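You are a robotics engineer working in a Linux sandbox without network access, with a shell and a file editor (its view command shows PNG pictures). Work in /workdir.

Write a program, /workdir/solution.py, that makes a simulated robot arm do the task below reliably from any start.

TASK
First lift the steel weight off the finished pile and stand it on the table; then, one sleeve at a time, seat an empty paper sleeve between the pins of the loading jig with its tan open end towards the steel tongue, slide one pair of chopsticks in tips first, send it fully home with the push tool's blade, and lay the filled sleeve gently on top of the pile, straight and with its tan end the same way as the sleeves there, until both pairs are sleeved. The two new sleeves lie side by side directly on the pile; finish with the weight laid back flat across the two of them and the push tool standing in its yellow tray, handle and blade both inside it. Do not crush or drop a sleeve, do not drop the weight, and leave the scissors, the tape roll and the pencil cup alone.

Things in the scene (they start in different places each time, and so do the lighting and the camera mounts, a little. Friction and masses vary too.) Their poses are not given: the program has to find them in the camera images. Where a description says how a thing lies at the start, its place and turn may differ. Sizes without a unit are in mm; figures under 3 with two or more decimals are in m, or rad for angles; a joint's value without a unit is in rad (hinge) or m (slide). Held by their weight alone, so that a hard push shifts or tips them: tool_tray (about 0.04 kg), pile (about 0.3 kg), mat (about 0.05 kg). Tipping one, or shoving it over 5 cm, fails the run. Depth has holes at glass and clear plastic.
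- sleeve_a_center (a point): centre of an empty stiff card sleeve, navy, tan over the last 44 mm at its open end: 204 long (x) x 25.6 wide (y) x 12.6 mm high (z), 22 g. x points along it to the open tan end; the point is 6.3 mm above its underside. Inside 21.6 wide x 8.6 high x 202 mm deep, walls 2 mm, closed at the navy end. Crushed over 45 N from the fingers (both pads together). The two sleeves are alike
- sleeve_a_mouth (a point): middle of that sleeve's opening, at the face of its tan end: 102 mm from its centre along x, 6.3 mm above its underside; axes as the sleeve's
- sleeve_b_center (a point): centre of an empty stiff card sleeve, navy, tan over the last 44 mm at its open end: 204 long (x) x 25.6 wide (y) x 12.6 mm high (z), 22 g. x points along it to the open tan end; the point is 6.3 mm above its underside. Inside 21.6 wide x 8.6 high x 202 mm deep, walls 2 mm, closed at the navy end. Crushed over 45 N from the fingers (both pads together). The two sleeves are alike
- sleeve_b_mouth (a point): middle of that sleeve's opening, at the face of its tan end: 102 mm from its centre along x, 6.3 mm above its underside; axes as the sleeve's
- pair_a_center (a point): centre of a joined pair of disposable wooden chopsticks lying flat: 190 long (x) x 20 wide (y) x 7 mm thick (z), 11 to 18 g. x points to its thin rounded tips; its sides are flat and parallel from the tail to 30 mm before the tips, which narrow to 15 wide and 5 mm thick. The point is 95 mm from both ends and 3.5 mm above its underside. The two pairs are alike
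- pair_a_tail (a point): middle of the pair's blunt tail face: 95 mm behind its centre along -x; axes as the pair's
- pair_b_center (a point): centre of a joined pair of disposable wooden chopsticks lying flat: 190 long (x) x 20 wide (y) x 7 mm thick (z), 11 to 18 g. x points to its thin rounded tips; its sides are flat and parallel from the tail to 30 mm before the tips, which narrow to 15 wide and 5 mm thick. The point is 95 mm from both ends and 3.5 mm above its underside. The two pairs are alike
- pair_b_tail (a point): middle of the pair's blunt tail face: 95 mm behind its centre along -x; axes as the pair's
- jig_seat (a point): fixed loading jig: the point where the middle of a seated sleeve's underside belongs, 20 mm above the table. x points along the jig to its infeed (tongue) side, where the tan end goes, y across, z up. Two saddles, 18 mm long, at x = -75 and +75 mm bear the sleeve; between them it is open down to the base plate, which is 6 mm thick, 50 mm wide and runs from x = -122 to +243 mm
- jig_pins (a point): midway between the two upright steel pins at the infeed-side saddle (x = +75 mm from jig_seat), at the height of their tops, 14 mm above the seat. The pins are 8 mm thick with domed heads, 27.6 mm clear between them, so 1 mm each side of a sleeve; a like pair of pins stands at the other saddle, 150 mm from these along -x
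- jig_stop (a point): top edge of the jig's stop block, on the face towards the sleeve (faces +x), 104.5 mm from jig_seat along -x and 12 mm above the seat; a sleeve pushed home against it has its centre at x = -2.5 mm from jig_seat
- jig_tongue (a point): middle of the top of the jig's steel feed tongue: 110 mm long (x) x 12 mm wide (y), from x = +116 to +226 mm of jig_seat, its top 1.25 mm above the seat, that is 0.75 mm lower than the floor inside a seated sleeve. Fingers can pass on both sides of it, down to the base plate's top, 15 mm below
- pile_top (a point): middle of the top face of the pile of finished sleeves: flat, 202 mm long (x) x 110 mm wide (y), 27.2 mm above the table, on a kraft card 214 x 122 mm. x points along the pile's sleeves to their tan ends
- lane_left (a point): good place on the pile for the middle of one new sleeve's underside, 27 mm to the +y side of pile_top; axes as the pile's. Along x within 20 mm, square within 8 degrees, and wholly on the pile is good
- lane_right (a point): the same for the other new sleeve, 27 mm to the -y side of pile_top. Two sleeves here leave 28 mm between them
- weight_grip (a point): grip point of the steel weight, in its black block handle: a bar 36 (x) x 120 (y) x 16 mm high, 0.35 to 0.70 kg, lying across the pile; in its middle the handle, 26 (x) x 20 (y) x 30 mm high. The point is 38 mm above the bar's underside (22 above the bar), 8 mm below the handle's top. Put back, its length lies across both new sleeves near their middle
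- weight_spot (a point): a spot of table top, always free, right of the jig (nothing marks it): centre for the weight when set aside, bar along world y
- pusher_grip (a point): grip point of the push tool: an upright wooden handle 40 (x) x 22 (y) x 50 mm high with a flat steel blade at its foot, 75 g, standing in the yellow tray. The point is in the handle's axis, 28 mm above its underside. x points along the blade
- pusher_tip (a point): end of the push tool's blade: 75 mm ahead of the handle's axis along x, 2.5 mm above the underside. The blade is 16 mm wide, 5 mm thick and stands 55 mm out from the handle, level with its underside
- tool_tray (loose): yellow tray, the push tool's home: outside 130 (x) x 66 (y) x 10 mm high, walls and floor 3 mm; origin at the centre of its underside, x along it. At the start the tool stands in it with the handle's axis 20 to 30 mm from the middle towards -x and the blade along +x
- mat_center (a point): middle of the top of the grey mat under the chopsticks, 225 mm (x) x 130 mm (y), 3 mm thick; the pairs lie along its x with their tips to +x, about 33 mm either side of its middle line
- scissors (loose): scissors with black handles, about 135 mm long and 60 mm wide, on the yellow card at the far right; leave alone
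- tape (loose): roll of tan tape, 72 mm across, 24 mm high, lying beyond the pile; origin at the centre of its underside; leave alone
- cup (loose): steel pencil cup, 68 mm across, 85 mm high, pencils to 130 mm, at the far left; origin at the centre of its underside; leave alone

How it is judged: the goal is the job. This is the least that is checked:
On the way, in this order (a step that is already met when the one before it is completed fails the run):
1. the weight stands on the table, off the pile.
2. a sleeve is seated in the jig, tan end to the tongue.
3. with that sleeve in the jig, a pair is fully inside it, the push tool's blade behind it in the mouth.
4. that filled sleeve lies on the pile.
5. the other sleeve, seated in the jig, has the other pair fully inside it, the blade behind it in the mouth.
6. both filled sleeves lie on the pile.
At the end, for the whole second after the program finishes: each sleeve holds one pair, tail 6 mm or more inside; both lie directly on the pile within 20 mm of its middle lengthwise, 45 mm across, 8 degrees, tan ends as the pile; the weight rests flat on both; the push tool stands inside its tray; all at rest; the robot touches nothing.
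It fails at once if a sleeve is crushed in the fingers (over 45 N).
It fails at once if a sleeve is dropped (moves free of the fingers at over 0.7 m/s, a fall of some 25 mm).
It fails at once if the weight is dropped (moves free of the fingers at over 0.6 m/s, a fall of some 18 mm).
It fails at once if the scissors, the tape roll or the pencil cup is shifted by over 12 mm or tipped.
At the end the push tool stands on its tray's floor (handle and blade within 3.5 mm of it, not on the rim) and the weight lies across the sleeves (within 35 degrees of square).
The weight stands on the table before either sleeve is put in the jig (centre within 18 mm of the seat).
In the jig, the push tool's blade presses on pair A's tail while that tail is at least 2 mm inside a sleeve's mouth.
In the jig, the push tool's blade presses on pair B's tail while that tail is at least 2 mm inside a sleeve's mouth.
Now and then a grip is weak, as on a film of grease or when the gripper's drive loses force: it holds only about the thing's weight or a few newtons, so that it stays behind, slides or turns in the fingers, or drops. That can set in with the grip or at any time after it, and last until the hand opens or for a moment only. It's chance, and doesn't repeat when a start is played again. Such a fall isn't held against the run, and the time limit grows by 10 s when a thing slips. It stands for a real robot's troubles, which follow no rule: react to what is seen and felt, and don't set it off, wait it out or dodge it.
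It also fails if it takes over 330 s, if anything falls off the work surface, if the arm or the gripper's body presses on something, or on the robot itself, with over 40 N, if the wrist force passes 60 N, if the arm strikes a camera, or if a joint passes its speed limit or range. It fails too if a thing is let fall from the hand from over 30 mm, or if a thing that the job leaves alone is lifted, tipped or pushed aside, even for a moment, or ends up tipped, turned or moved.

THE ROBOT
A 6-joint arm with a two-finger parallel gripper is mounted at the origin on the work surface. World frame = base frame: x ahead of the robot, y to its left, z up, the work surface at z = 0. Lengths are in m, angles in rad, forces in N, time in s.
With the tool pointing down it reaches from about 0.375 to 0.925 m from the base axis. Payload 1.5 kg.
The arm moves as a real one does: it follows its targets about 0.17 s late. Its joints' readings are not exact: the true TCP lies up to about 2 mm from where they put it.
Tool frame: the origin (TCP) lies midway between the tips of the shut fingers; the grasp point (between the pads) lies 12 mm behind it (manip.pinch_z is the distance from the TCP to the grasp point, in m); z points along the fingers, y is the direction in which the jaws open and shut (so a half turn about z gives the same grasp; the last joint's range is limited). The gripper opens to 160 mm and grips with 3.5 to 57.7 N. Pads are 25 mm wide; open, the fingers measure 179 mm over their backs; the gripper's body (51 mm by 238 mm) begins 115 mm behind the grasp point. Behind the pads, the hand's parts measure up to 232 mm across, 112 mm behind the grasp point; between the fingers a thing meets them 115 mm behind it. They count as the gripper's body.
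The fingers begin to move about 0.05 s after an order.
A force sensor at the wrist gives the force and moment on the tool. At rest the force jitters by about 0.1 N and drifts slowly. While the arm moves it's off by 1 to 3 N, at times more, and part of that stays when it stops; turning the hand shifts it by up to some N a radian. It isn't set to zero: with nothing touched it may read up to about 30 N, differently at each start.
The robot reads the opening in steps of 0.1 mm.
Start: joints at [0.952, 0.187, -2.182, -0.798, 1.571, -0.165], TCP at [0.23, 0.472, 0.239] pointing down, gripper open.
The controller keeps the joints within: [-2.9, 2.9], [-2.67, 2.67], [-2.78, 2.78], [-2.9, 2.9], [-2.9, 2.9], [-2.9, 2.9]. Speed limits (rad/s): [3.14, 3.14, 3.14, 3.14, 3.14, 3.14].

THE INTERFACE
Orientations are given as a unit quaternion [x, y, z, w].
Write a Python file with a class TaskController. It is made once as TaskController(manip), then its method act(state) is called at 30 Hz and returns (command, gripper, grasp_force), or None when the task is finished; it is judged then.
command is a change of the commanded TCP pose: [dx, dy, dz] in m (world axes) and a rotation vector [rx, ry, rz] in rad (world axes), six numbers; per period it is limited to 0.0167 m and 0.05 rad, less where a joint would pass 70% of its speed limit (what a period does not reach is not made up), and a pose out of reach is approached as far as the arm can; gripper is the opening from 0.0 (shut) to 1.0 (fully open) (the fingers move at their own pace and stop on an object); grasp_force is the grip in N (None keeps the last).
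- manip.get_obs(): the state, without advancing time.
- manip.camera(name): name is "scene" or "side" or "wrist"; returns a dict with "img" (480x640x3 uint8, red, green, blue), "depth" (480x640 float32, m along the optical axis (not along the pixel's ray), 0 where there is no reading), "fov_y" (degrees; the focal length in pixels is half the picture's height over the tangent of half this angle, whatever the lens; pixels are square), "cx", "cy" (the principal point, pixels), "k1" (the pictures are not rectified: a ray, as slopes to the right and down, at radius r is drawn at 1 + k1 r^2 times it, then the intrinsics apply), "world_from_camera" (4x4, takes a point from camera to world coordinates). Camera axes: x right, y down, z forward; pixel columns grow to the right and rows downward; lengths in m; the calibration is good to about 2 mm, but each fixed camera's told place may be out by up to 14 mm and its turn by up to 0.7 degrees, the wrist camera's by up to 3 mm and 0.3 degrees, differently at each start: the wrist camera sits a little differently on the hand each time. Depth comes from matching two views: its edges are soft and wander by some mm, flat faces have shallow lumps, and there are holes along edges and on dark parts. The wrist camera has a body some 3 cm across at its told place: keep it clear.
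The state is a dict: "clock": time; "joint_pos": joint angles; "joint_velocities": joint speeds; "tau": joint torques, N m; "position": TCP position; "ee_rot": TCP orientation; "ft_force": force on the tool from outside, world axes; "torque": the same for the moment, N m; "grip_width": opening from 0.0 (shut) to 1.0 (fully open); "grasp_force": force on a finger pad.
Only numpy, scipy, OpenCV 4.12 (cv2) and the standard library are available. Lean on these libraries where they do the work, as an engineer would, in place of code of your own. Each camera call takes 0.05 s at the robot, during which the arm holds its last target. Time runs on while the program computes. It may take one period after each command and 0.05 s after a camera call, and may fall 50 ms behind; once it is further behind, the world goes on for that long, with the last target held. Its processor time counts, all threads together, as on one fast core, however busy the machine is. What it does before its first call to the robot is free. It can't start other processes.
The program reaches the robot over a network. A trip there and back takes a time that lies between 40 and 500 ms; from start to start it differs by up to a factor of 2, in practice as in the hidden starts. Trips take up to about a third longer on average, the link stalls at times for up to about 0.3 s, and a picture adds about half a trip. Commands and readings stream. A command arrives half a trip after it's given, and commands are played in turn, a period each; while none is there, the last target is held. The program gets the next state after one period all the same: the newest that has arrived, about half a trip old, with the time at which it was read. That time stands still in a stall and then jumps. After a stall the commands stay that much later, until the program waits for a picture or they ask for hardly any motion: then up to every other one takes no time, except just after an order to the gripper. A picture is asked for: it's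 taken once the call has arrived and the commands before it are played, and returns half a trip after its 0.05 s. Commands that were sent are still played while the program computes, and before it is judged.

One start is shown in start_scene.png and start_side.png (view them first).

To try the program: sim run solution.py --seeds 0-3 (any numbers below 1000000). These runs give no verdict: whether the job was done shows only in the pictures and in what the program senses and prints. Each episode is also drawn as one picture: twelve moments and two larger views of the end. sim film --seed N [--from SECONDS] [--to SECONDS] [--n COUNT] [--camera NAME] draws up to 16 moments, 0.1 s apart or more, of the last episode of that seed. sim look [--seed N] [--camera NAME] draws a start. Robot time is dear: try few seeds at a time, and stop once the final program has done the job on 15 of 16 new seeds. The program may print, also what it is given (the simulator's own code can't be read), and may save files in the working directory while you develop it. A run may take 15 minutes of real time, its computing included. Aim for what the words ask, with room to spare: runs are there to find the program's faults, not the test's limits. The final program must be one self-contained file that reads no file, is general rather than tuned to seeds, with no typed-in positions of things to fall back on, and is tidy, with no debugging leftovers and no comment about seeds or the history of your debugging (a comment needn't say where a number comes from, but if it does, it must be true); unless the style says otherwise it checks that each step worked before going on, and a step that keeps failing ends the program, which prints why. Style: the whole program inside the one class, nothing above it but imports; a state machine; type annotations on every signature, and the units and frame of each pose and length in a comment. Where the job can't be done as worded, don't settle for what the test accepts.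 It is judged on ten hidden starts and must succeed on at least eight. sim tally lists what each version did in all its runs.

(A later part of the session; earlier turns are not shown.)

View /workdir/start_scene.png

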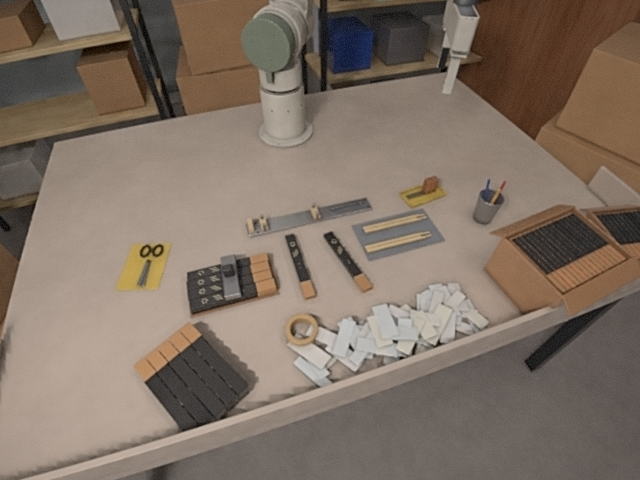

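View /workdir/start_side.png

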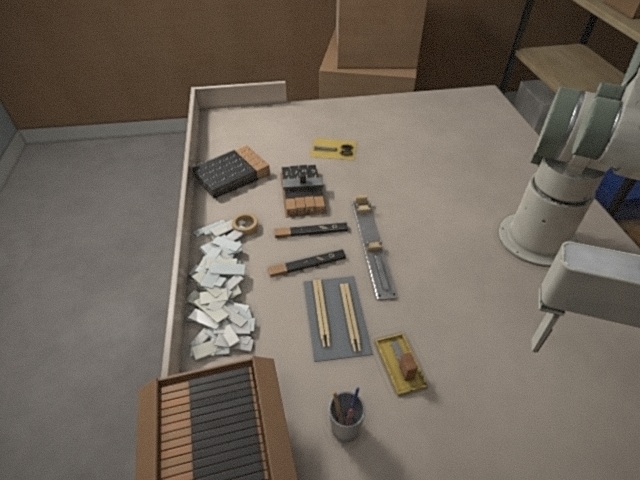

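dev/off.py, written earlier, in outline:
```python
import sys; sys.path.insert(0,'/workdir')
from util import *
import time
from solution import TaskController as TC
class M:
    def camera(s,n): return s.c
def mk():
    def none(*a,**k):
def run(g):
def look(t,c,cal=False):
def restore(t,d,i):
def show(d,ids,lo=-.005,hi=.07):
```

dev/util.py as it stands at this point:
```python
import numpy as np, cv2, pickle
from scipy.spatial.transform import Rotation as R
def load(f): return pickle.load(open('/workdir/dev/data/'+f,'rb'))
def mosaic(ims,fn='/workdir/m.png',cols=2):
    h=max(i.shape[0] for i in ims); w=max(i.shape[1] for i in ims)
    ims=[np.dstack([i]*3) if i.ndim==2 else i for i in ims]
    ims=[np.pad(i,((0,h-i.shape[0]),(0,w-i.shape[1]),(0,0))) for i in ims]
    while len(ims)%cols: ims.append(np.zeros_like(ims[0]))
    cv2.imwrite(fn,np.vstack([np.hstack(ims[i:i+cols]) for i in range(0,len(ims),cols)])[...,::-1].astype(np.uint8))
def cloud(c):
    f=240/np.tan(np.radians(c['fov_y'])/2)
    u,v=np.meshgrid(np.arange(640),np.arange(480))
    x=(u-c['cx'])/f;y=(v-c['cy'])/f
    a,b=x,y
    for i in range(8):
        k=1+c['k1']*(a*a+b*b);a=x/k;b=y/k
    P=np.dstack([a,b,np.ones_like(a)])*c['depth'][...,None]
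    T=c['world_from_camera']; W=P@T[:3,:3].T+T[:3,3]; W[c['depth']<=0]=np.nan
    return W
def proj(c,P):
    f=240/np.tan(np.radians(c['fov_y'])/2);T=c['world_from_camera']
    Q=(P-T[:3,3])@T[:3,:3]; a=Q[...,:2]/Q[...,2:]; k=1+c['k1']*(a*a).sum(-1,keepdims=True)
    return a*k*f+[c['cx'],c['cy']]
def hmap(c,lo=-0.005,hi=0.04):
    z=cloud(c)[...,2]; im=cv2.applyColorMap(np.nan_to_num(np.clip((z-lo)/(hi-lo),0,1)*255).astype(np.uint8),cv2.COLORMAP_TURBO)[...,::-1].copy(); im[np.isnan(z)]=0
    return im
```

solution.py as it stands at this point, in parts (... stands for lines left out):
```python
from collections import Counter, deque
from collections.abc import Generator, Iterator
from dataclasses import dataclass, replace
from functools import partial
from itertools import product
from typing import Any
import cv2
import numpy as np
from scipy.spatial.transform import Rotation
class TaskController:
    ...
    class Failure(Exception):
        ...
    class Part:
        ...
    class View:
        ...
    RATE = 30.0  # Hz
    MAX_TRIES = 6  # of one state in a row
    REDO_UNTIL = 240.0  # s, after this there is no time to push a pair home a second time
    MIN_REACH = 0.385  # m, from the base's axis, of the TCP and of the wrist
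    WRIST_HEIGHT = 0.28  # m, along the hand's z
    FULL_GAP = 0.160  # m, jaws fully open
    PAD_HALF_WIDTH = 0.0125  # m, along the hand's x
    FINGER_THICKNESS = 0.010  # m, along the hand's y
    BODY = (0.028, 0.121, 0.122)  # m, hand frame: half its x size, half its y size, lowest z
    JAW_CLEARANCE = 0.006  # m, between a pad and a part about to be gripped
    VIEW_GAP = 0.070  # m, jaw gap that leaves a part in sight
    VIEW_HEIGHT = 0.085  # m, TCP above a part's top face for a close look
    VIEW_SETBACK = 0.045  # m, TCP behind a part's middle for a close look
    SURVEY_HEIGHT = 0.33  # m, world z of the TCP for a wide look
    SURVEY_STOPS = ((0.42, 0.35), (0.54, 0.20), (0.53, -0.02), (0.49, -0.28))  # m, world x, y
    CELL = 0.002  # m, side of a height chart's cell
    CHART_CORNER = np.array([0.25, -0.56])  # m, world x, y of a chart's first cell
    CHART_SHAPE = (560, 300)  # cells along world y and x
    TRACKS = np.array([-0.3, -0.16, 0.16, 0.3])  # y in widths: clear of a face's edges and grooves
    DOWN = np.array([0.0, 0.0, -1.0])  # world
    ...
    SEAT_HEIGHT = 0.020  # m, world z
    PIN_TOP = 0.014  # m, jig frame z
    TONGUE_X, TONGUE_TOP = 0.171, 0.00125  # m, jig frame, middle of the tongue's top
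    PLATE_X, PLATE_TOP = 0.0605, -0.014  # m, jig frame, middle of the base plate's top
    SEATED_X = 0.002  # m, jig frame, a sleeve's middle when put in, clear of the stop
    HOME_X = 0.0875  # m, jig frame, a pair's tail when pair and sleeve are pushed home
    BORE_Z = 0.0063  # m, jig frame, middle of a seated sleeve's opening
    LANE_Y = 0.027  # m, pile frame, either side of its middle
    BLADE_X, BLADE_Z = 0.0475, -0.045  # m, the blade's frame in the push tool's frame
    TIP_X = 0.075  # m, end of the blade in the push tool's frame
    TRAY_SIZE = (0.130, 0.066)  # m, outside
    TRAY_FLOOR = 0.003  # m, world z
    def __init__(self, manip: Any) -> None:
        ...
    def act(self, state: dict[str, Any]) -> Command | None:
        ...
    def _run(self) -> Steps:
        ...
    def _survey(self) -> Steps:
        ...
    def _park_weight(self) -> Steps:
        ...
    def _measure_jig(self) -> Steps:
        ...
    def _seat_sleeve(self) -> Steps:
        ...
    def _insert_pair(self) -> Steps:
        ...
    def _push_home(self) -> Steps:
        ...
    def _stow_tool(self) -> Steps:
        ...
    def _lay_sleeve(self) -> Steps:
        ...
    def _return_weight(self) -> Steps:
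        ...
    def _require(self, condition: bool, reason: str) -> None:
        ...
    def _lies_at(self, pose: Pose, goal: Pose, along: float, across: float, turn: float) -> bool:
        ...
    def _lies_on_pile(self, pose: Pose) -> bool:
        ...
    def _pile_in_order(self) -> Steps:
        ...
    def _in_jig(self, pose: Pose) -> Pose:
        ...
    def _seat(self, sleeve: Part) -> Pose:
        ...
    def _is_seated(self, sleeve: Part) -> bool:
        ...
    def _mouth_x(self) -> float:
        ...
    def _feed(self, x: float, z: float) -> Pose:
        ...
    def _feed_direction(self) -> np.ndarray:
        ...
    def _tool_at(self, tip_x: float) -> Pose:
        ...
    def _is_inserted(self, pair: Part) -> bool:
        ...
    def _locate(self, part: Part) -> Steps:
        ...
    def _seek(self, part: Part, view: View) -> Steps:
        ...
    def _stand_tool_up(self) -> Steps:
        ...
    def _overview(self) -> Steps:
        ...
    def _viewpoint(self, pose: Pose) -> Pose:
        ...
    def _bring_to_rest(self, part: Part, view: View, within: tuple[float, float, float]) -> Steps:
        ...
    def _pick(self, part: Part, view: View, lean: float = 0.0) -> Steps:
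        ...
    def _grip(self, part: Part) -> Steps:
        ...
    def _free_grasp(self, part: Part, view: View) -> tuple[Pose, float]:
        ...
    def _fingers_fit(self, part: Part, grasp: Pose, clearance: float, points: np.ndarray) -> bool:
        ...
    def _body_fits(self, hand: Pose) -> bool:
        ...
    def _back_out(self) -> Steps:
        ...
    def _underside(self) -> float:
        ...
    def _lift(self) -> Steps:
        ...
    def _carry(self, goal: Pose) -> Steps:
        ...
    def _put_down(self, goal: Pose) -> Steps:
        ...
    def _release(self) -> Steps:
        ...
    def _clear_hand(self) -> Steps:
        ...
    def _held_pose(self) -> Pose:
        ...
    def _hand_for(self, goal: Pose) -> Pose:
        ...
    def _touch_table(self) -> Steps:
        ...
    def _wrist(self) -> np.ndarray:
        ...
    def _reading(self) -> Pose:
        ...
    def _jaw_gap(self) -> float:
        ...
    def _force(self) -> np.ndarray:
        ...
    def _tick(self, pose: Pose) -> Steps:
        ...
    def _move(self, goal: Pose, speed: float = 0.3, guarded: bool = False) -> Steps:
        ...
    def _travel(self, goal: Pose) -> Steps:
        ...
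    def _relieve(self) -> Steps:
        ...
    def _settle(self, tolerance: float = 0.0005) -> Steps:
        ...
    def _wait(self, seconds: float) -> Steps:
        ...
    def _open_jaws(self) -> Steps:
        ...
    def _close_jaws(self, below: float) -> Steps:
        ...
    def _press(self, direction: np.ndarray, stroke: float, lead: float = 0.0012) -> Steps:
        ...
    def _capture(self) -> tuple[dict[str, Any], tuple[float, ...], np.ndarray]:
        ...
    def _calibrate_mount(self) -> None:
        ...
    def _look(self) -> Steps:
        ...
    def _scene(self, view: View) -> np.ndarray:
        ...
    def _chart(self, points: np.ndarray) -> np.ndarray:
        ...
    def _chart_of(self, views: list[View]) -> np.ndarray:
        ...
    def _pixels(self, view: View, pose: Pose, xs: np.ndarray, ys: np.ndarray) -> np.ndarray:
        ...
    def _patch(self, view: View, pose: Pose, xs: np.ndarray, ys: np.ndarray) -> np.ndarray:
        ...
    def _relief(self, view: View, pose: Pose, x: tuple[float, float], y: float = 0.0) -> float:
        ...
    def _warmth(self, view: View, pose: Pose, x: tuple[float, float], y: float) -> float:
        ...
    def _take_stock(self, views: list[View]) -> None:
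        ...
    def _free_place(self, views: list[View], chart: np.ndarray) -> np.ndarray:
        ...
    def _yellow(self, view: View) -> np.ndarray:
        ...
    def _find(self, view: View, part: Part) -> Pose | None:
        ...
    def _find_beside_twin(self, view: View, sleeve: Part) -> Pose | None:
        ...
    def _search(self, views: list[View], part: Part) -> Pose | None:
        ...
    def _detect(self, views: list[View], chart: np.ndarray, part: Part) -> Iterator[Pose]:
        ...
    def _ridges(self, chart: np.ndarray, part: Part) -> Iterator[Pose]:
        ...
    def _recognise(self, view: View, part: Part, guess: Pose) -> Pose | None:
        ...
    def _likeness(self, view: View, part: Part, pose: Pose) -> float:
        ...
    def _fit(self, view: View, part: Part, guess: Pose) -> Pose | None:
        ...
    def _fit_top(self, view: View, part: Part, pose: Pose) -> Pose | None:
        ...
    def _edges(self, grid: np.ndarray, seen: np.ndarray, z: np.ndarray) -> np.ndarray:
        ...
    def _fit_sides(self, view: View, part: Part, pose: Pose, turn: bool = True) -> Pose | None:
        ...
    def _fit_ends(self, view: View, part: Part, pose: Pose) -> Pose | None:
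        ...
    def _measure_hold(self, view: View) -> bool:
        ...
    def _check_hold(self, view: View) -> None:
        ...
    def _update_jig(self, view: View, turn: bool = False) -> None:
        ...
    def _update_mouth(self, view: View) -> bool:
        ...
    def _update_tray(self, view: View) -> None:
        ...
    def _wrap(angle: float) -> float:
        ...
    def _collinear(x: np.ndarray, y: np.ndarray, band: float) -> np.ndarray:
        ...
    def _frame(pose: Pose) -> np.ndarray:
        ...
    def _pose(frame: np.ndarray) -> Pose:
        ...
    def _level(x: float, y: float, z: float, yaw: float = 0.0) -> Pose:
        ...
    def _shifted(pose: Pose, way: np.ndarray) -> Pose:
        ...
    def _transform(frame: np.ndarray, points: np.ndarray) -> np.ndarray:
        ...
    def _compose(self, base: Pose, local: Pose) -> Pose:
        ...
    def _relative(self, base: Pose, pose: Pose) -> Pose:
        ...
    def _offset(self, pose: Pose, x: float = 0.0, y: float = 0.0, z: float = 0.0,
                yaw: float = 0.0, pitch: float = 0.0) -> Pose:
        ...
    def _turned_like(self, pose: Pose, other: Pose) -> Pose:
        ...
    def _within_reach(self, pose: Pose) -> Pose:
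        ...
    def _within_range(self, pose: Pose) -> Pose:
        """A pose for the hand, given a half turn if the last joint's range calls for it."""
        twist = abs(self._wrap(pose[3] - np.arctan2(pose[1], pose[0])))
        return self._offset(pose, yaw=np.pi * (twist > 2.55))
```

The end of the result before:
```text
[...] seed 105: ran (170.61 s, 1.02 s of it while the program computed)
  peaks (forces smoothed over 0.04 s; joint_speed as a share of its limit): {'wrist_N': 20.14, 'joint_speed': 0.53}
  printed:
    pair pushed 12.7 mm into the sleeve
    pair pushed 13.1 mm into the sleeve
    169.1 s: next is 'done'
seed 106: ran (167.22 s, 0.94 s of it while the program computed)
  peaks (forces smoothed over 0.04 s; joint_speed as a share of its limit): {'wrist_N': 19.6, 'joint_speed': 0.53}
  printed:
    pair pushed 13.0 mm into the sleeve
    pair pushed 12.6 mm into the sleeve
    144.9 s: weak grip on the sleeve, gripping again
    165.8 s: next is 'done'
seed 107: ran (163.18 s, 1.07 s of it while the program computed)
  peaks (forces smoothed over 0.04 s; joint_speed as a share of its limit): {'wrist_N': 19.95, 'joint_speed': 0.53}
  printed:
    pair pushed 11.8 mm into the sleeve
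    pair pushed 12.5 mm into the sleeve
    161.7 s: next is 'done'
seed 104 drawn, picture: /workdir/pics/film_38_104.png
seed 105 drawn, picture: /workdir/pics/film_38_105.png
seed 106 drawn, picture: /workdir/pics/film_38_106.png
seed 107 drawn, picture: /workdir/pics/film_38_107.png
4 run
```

```bash
cd /workdir && sim run solution.py --seeds 108-111 > dev/fin_c.txt 2>&1; cat dev/fin_c.txt | grep -v -E "next is '(park|measure|seat|insert|push|stow|lay|return)"
cat > dev/ends.py <<'E'
import cv2,glob,sys,numpy as np
ims=[cv2.imread(glob.glob('/workdir/pics/film_*_%s.png'%s)[-1])[675:] for s in sys.argv[1:]]
for im,s in zip(ims,sys.argv[1:]): cv2.putText(im,s,(10,50),0,1,(0,0,255),2)
if len(ims)%2: ims.append(ims[0]*0)
cv2.imwrite('/workdir/m.png',np.vstack([np.hstack(ims[i:i+2]) for i in range(0,len(ims),2)]))
E
python3 dev/ends.py 101 102 103 104 105 106 107 108
```

View /workdir/m.png

```text
seed 108: ran (166.37 s, 1.08 s of it while the program computed)
  peaks (forces smoothed over 0.04 s; joint_speed as a share of its limit): {'wrist_N': 20.34, 'joint_speed': 0.52}
  printed:
    44.0 s: weak grip on the pair, gripping again
    pair pushed 11.8 mm into the sleeve
    pair pushed 11.8 mm into the sleeve
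    155.3 s: weak grip on the weight, gripping again
    164.9 s: next is 'done'
seed 109: ran (165.92 s, 0.91 s of it while the program computed)
  peaks (forces smoothed over 0.04 s; joint_speed as a share of its limit): {'wrist_N': 19.74, 'joint_speed': 0.52}
  printed:
    pair pushed 12.8 mm into the sleeve
    pair pushed 12.8 mm into the sleeve
    164.4 s: next is 'done'
seed 110: ran (166.42 s, 0.96 s of it while the program computed)
  peaks (forces smoothed over 0.04 s; joint_speed as a share of its limit): {'wrist_N': 20.25, 'joint_speed': 0.53}
  printed:
    pair pushed 12.7 mm into the sleeve
    pair pushed 12.7 mm into the sleeve
    164.9 s: next is 'done'
seed 111: ran (165.08 s, 1.12 s of it while the program computed)
  peaks (forces smoothed over 0.04 s; joint_speed as a share of its limit): {'wrist_N': 19.69, 'joint_speed': 0.53}
  printed:
    pair pushed 13.1 mm into the sleeve
    pair pushed 13.0 mm into the sleeve
    163.6 s: next is 'done'
seed 108 drawn, picture: /workdir/pics/film_42_108.png
seed 109 drawn, picture: /workdir/pics/film_42_109.png
seed 110 drawn, picture: /workdir/pics/film_42_110.png
seed 111 drawn, picture: /workdir/pics/film_42_111.png
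4 run
```

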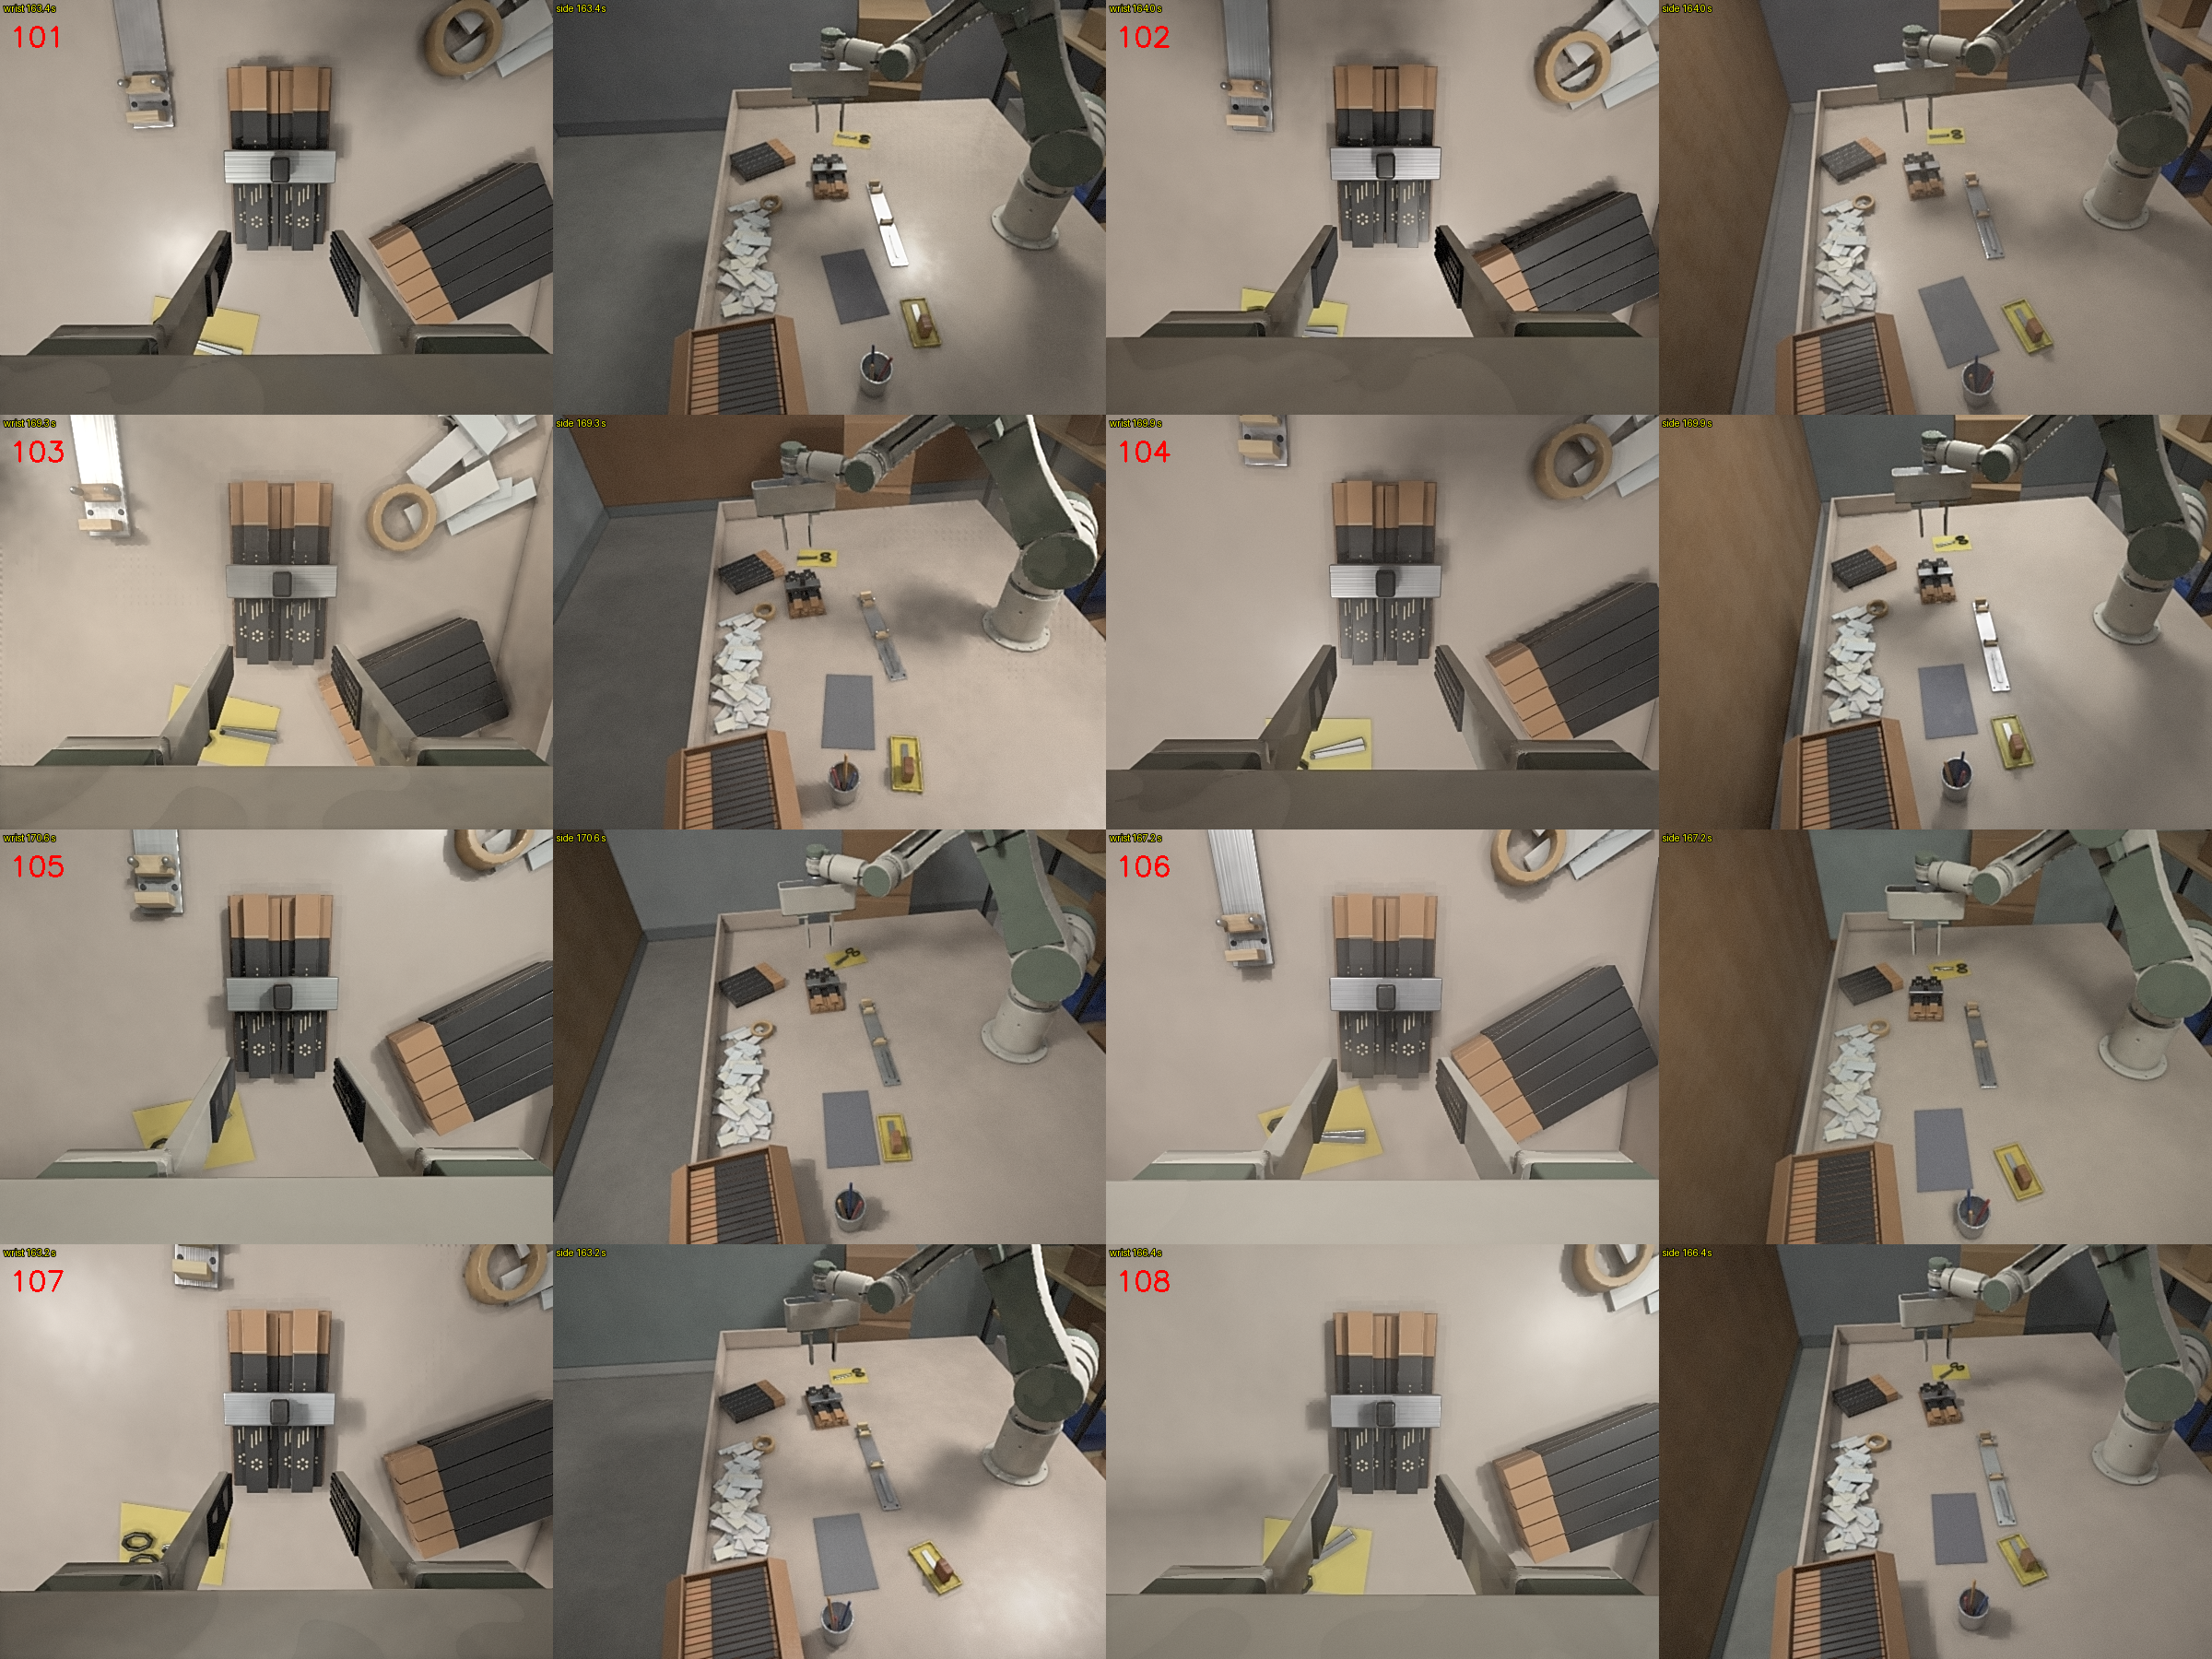

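```bash
cd /workdir && sim run solution.py --seeds 112-115 > dev/fin_d.txt 2>&1; cat dev/fin_d.txt | grep -v -E "next is '(park|measure|seat|insert|push|stow|lay|return)"; python3 dev/ends.py 109 110 111 112 113 114 115; sim tally | tail -6; cat dev/fin_?.txt | grep -c "next is"; cat dev/fin_?.txt | grep -c weak; grep -n -i -E "seed|debug|open\(|todo" solution.py
```

View /workdir/m.png

```text
seed 112: ran (112.77 s, 0.92 s of it while the program computed)
  peaks (forces smoothed over 0.04 s; joint_speed as a share of its limit): {'wrist_N': 19.29, 'joint_speed': 0.42}
  printed:
    61.3 s: 'push home' failed: the jig's edges are not in sight
    70.8 s: 'push home' failed: the tool slipped out of the fingers
    77.4 s: 'push home' failed: the jig's edges are not in sight
    88.5 s: 'push home' failed: the jig's edges are not in sight
    100.1 s: 'push home' failed: the jig's edges are not in sight
    111.3 s: 'push home' failed: the jig's edges are not in sight
    giving up: 'push home' keeps failing
seed 113: ran (168.37 s, 1.0 s of it while the program computed)
  peaks (forces smoothed over 0.04 s; joint_speed as a share of its limit): {'wrist_N': 20.29, 'joint_speed': 0.54}
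  printed:
    pair pushed 12.7 mm into the sleeve
    pair pushed 12.4 mm into the sleeve
    166.9 s: next is 'done'
seed 114: ran (159.45 s, 1.13 s of it while the program computed)
  peaks (forces smoothed over 0.04 s; joint_speed as a share of its limit): {'wrist_N': 20.24, 'joint_speed': 0.52}
  printed:
    pair pushed 11.8 mm into the sleeve
    pair pushed 11.7 mm into the sleeve
    158.0 s: next is 'done'
seed 115: ran (166.38 s, 1.0 s of it while the program computed)
  peaks (forces smoothed over 0.04 s; joint_speed as a share of its limit): {'wrist_N': 20.41, 'joint_speed': 0.53}
  printed:
    pair pushed 13.4 mm into the sleeve
    104.5 s: weak grip on the pair, gripping again
    pair pushed 12.8 mm into the sleeve
    143.2 s: weak grip on the sleeve, gripping again
    164.9 s: next is 'done'
seed 112 drawn, picture: /workdir/pics/film_46_112.png
seed 113 drawn, picture: /workdir/pics/film_46_113.png
seed 114 drawn, picture: /workdir/pics/film_46_114.png
seed 115 drawn, picture: /workdir/pics/film_46_115.png
4 run
version 13, dev/wrapped.py: 1 runs, on seeds 11; peak wrist force 19 N, highest fall 8 mm, largest shift of a thing to be left alone 0 mm
version 14, dev/wrapped.py: 1 runs, on seeds 11; peak wrist force 37 N, highest fall 13 mm, largest shift of a thing to be left alone 89 mm
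version 15, dev/wrapped.py: 1 runs, on seeds 9; peak wrist force 20 N, highest fall 0 mm, largest shift of a thing to be left alone 0 mm
version 16, dev/wrapped.py: 1 runs, on seeds 9; peak wrist force 20 N, highest fall 0 mm, largest shift of a thing to be left alone 0 mm
version 17, dev/wrapped.py: 1 runs, on seeds 9; peak wrist force 20 N, highest fall 0 mm, largest shift of a thing to be left alone 0 mm
version 18, solution.py as it stands: 16 runs, on seeds 100-115; peak wrist force 21 N, highest fall 0 mm, largest shift of a thing to be left alone 0 mm
215
7
```

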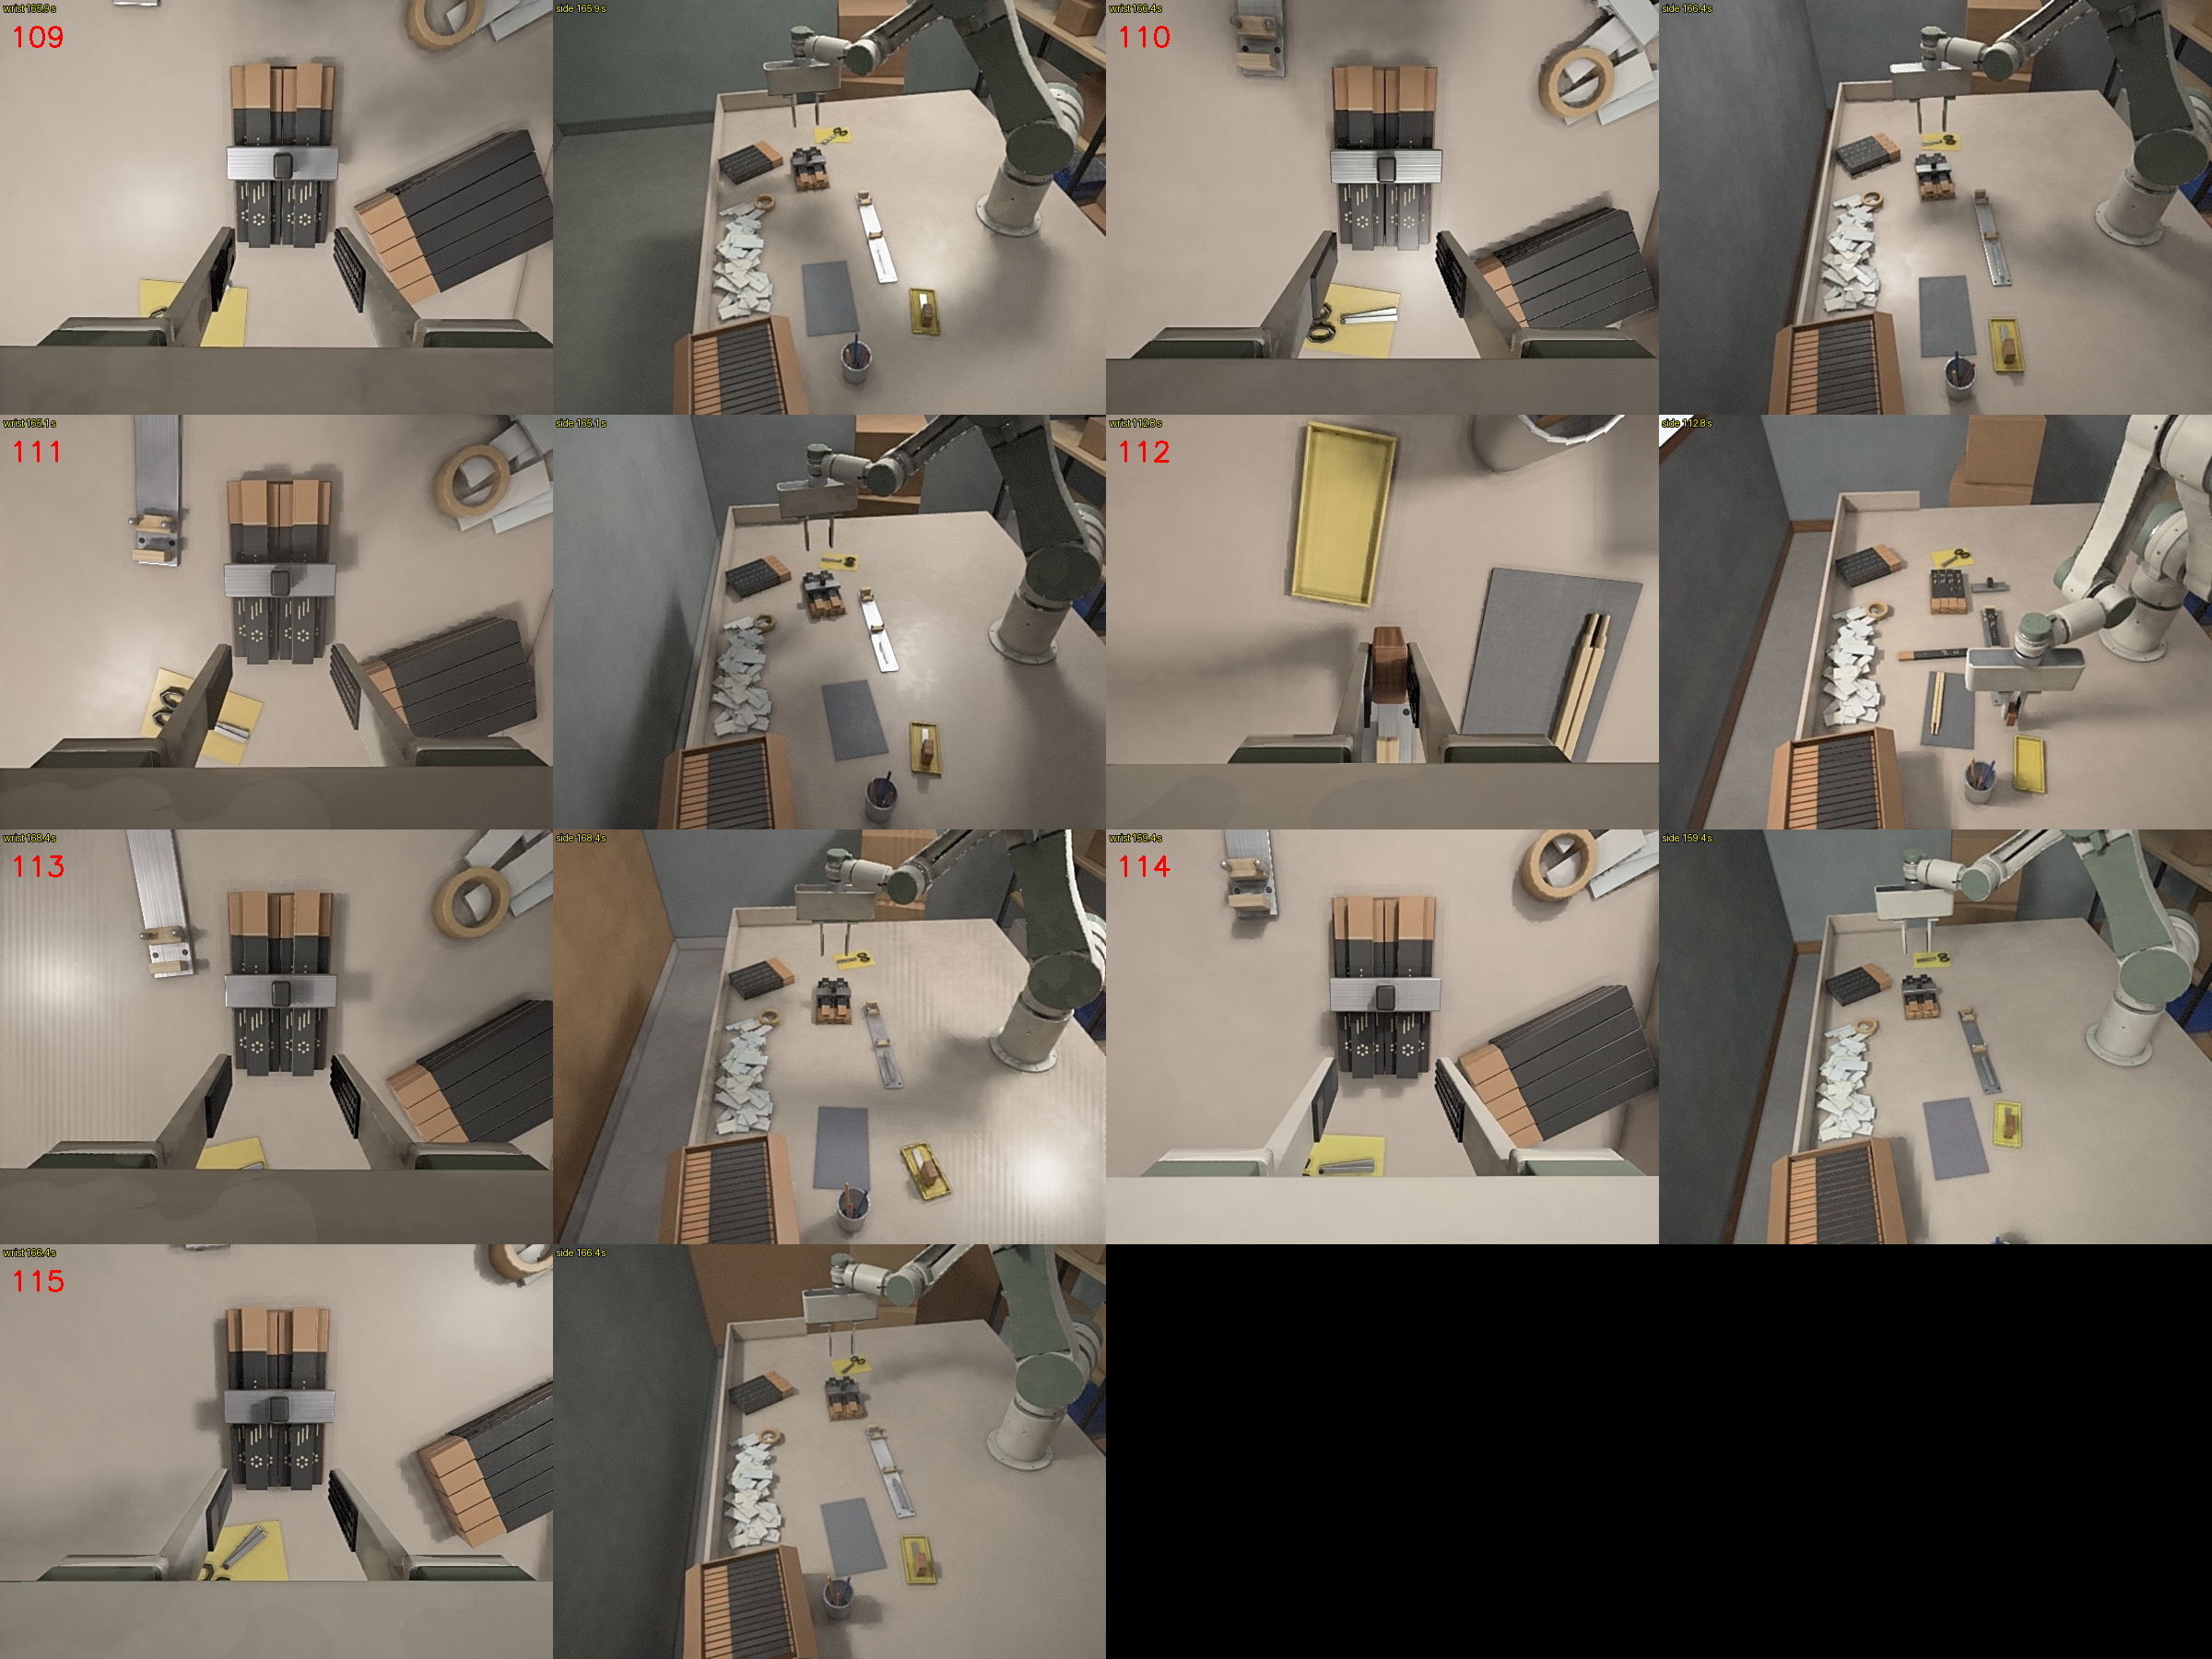

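```bash
cd /workdir/dev && cat > a10.py <<'E'
from off import *
import glob
t=mk(); rows=[]; tw={}
for f in sorted(glob.glob('data/[c-m]_*/*.pkl')):
    c=load(f[5:]); t.state=c['st']; p=t._pose(t._wrist())
    if abs(p[4:]).max()>0.02: continue
    rows.append([t._wrap(p[3]-np.arctan2(p[1],p[0])),c['st']['joint_pos'][5],np.hypot(*p[:2])])
    q=c['ctx']['poses'][5]
    if q is not None: tw.setdefault(f.split('/')[1][2:],[round(float(v),2) for v in (t._wrap(q[3]-np.arctan2(q[1],q[0])),q[3],np.arctan2(q[1],q[0]),np.hypot(*q[:2]))])
R=np.array(rows); print(len(R)); i=np.argsort(R[:,0]); print(R[i[[0,1,5,20,60,150,len(R)//2,-100,-20,-1]]])
print('q6+twist',(R[:,0]+R[:,1]).min(),(R[:,0]+R[:,1]).max()); print(tw)
E
python3 a10.py
```

```text
1032
[[-2.555   2.4105  0.5996]
 [-2.551   2.4063  0.5986]
 [-2.551   2.4063  0.5987]
 [-2.5315  2.3771  0.5613]
 [-2.2431  2.0805  0.533 ]
 [-1.9006  1.7069  0.459 ]
 [ 0.4898 -0.6735  0.4726]
 [ 1.9459 -2.0819  0.637 ]
 [ 2.0995 -2.2275  0.6765]
 [ 2.2004 -2.3323  0.6561]]
q6+twist -0.20850363889917034 -0.1194907145576325
{'78324': [-2.09, -1.47, 0.62, 0.52], '85706': [-2.28, -1.65, 0.64, 0.6], '91351': [-2.33, -1.57, 0.76, 0.56], '30221': [-2.2, -1.5, 0.7, 0.51], '32356': [-2.34, -1.66, 0.68, 0.59], '63352': [-2.16, -1.4, 0.76, 0.56], '68233': [-2.01, -1.3, 0.72, 0.62], '19551': [-2.44, -1.74, 0.7, 0.52], '34328': [-2.52, -1.82, 0.7, 0.56], '39102': [-2.18, -1.56, 0.62, 0.51]}
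```

```bash
cd /workdir && cp solution.py dev/v18.py && python3 - <<'E'
s=open('solution.py').read()
a='''        twist = abs(self._wrap(pose[3] - np.arctan2(pose[1], pose[0])))
        return self._offset(pose, yaw=np.pi * (twist > 2.55))
'''
b='''        twist = self._wrap(pose[3] - np.arctan2(pose[1], pose[0]))  # rad, from facing outwards
        # The range is lopsided because the wrist sits to one side of the arm's plane.
        return self._offset(pose, yaw=0.0 if -2.8 < twist < 2.55 else np.pi)
'''
assert a in s; open('solution.py','w').write(s.replace(a,b))
E
diff dev/v18.py solution.py; awk 'length>100' solution.py; sim run solution.py --seeds 112 2>&1 | tee dev/fin_e.txt; python3 dev/ends.py 112; ls pics/*_112.png; sim tally | tail -2
```

```text
1253,1254c1253,1255
<         twist = abs(self._wrap(pose[3] - np.arctan2(pose[1], pose[0])))
<         return self._offset(pose, yaw=np.pi * (twist > 2.55))
---
>         twist = self._wrap(pose[3] - np.arctan2(pose[1], pose[0]))  # rad, from facing outwards
>         # The range is lopsided because the wrist sits to one side of the arm's plane.
>         return self._offset(pose, yaw=0.0 if -2.8 < twist < 2.55 else np.pi)
seed 112: ran (166.16 s, 0.9 s of it while the program computed)
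  peaks (forces smoothed over 0.04 s; joint_speed as a share of its limit): {'wrist_N': 19.24, 'joint_speed': 0.53}
  printed:
    15.2 s: next is 'park weight'
    25.8 s: next is 'measure jig'
    27.8 s: next is 'seat sleeve'
    39.1 s: next is 'insert pair'
    53.4 s: next is 'push home'
    pair pushed 13.1 mm into the sleeve
    68.3 s: next is 'stow tool'
    75.4 s: next is 'lay sleeve'
    89.1 s: next is 'seat sleeve'
    100.5 s: next is 'insert pair'
    114.9 s: next is 'push home'
    pair pushed 13.1 mm into the sleeve
    130.1 s: next is 'stow tool'
    137.6 s: next is 'lay sleeve'
    143.6 s: weak grip on the sleeve, gripping again
    151.5 s: next is 'return weight'
    164.7 s: next is 'done'
seed 112 drawn, picture: /workdir/pics/film_47_112.png
1 run
pics/film_46_112.png
pics/film_47_112.png
version 18, solution.py: 16 runs, on seeds 100-115; peak wrist force 21 N, highest fall 0 mm, largest shift of a thing to be left alone 0 mm
version 19, solution.py as it stands: 1 runs, on seeds 112; peak wrist force 19 N, highest fall 0 mm, largest shift of a thing to be left alone 0 mm
```

View /workdir/pics/film_47_112.png

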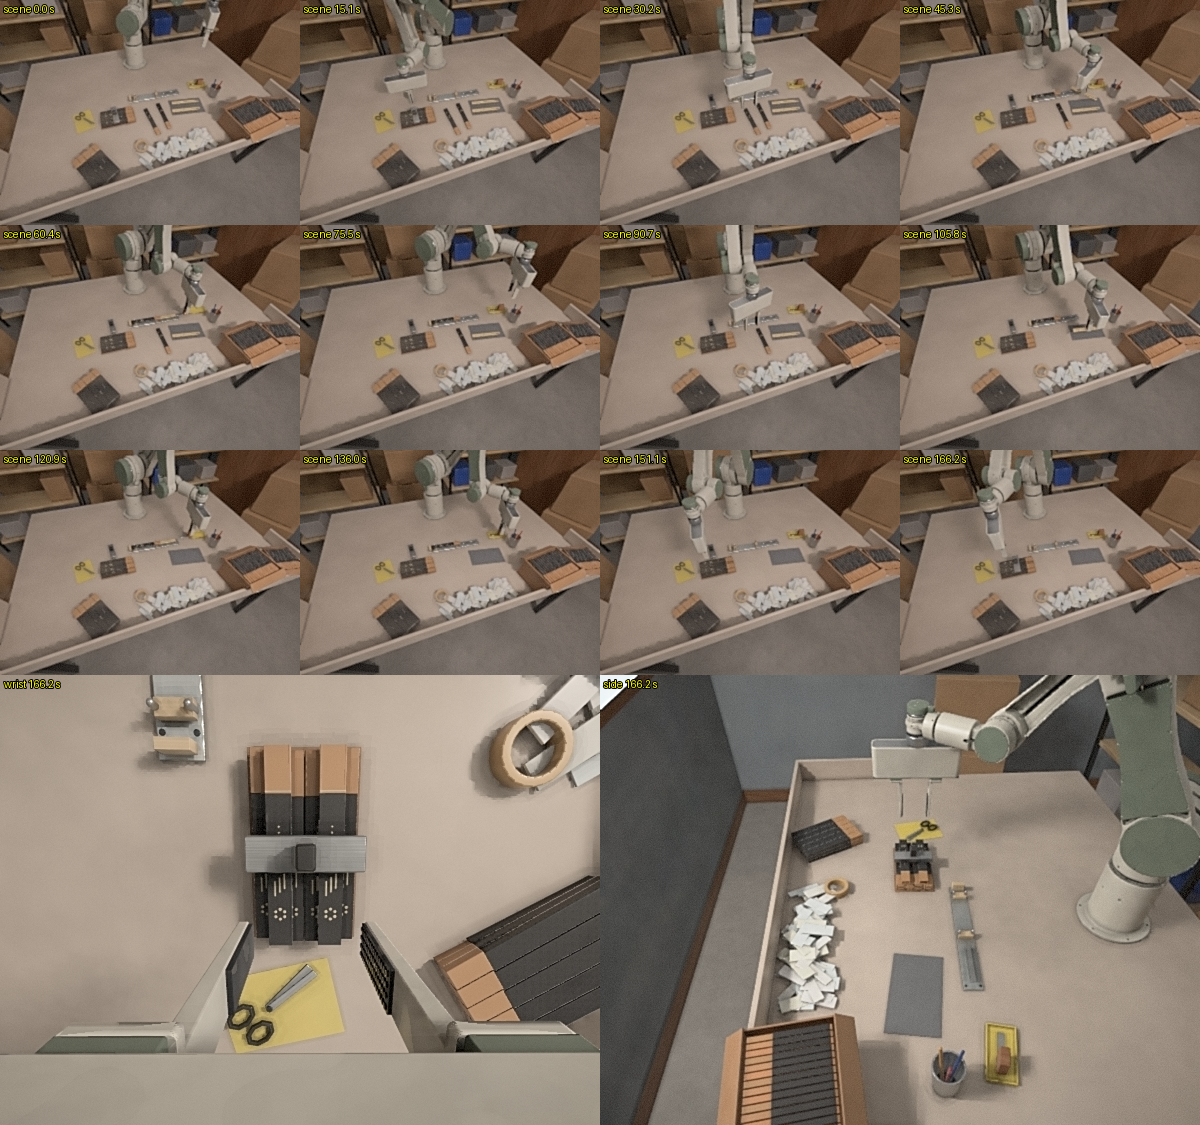

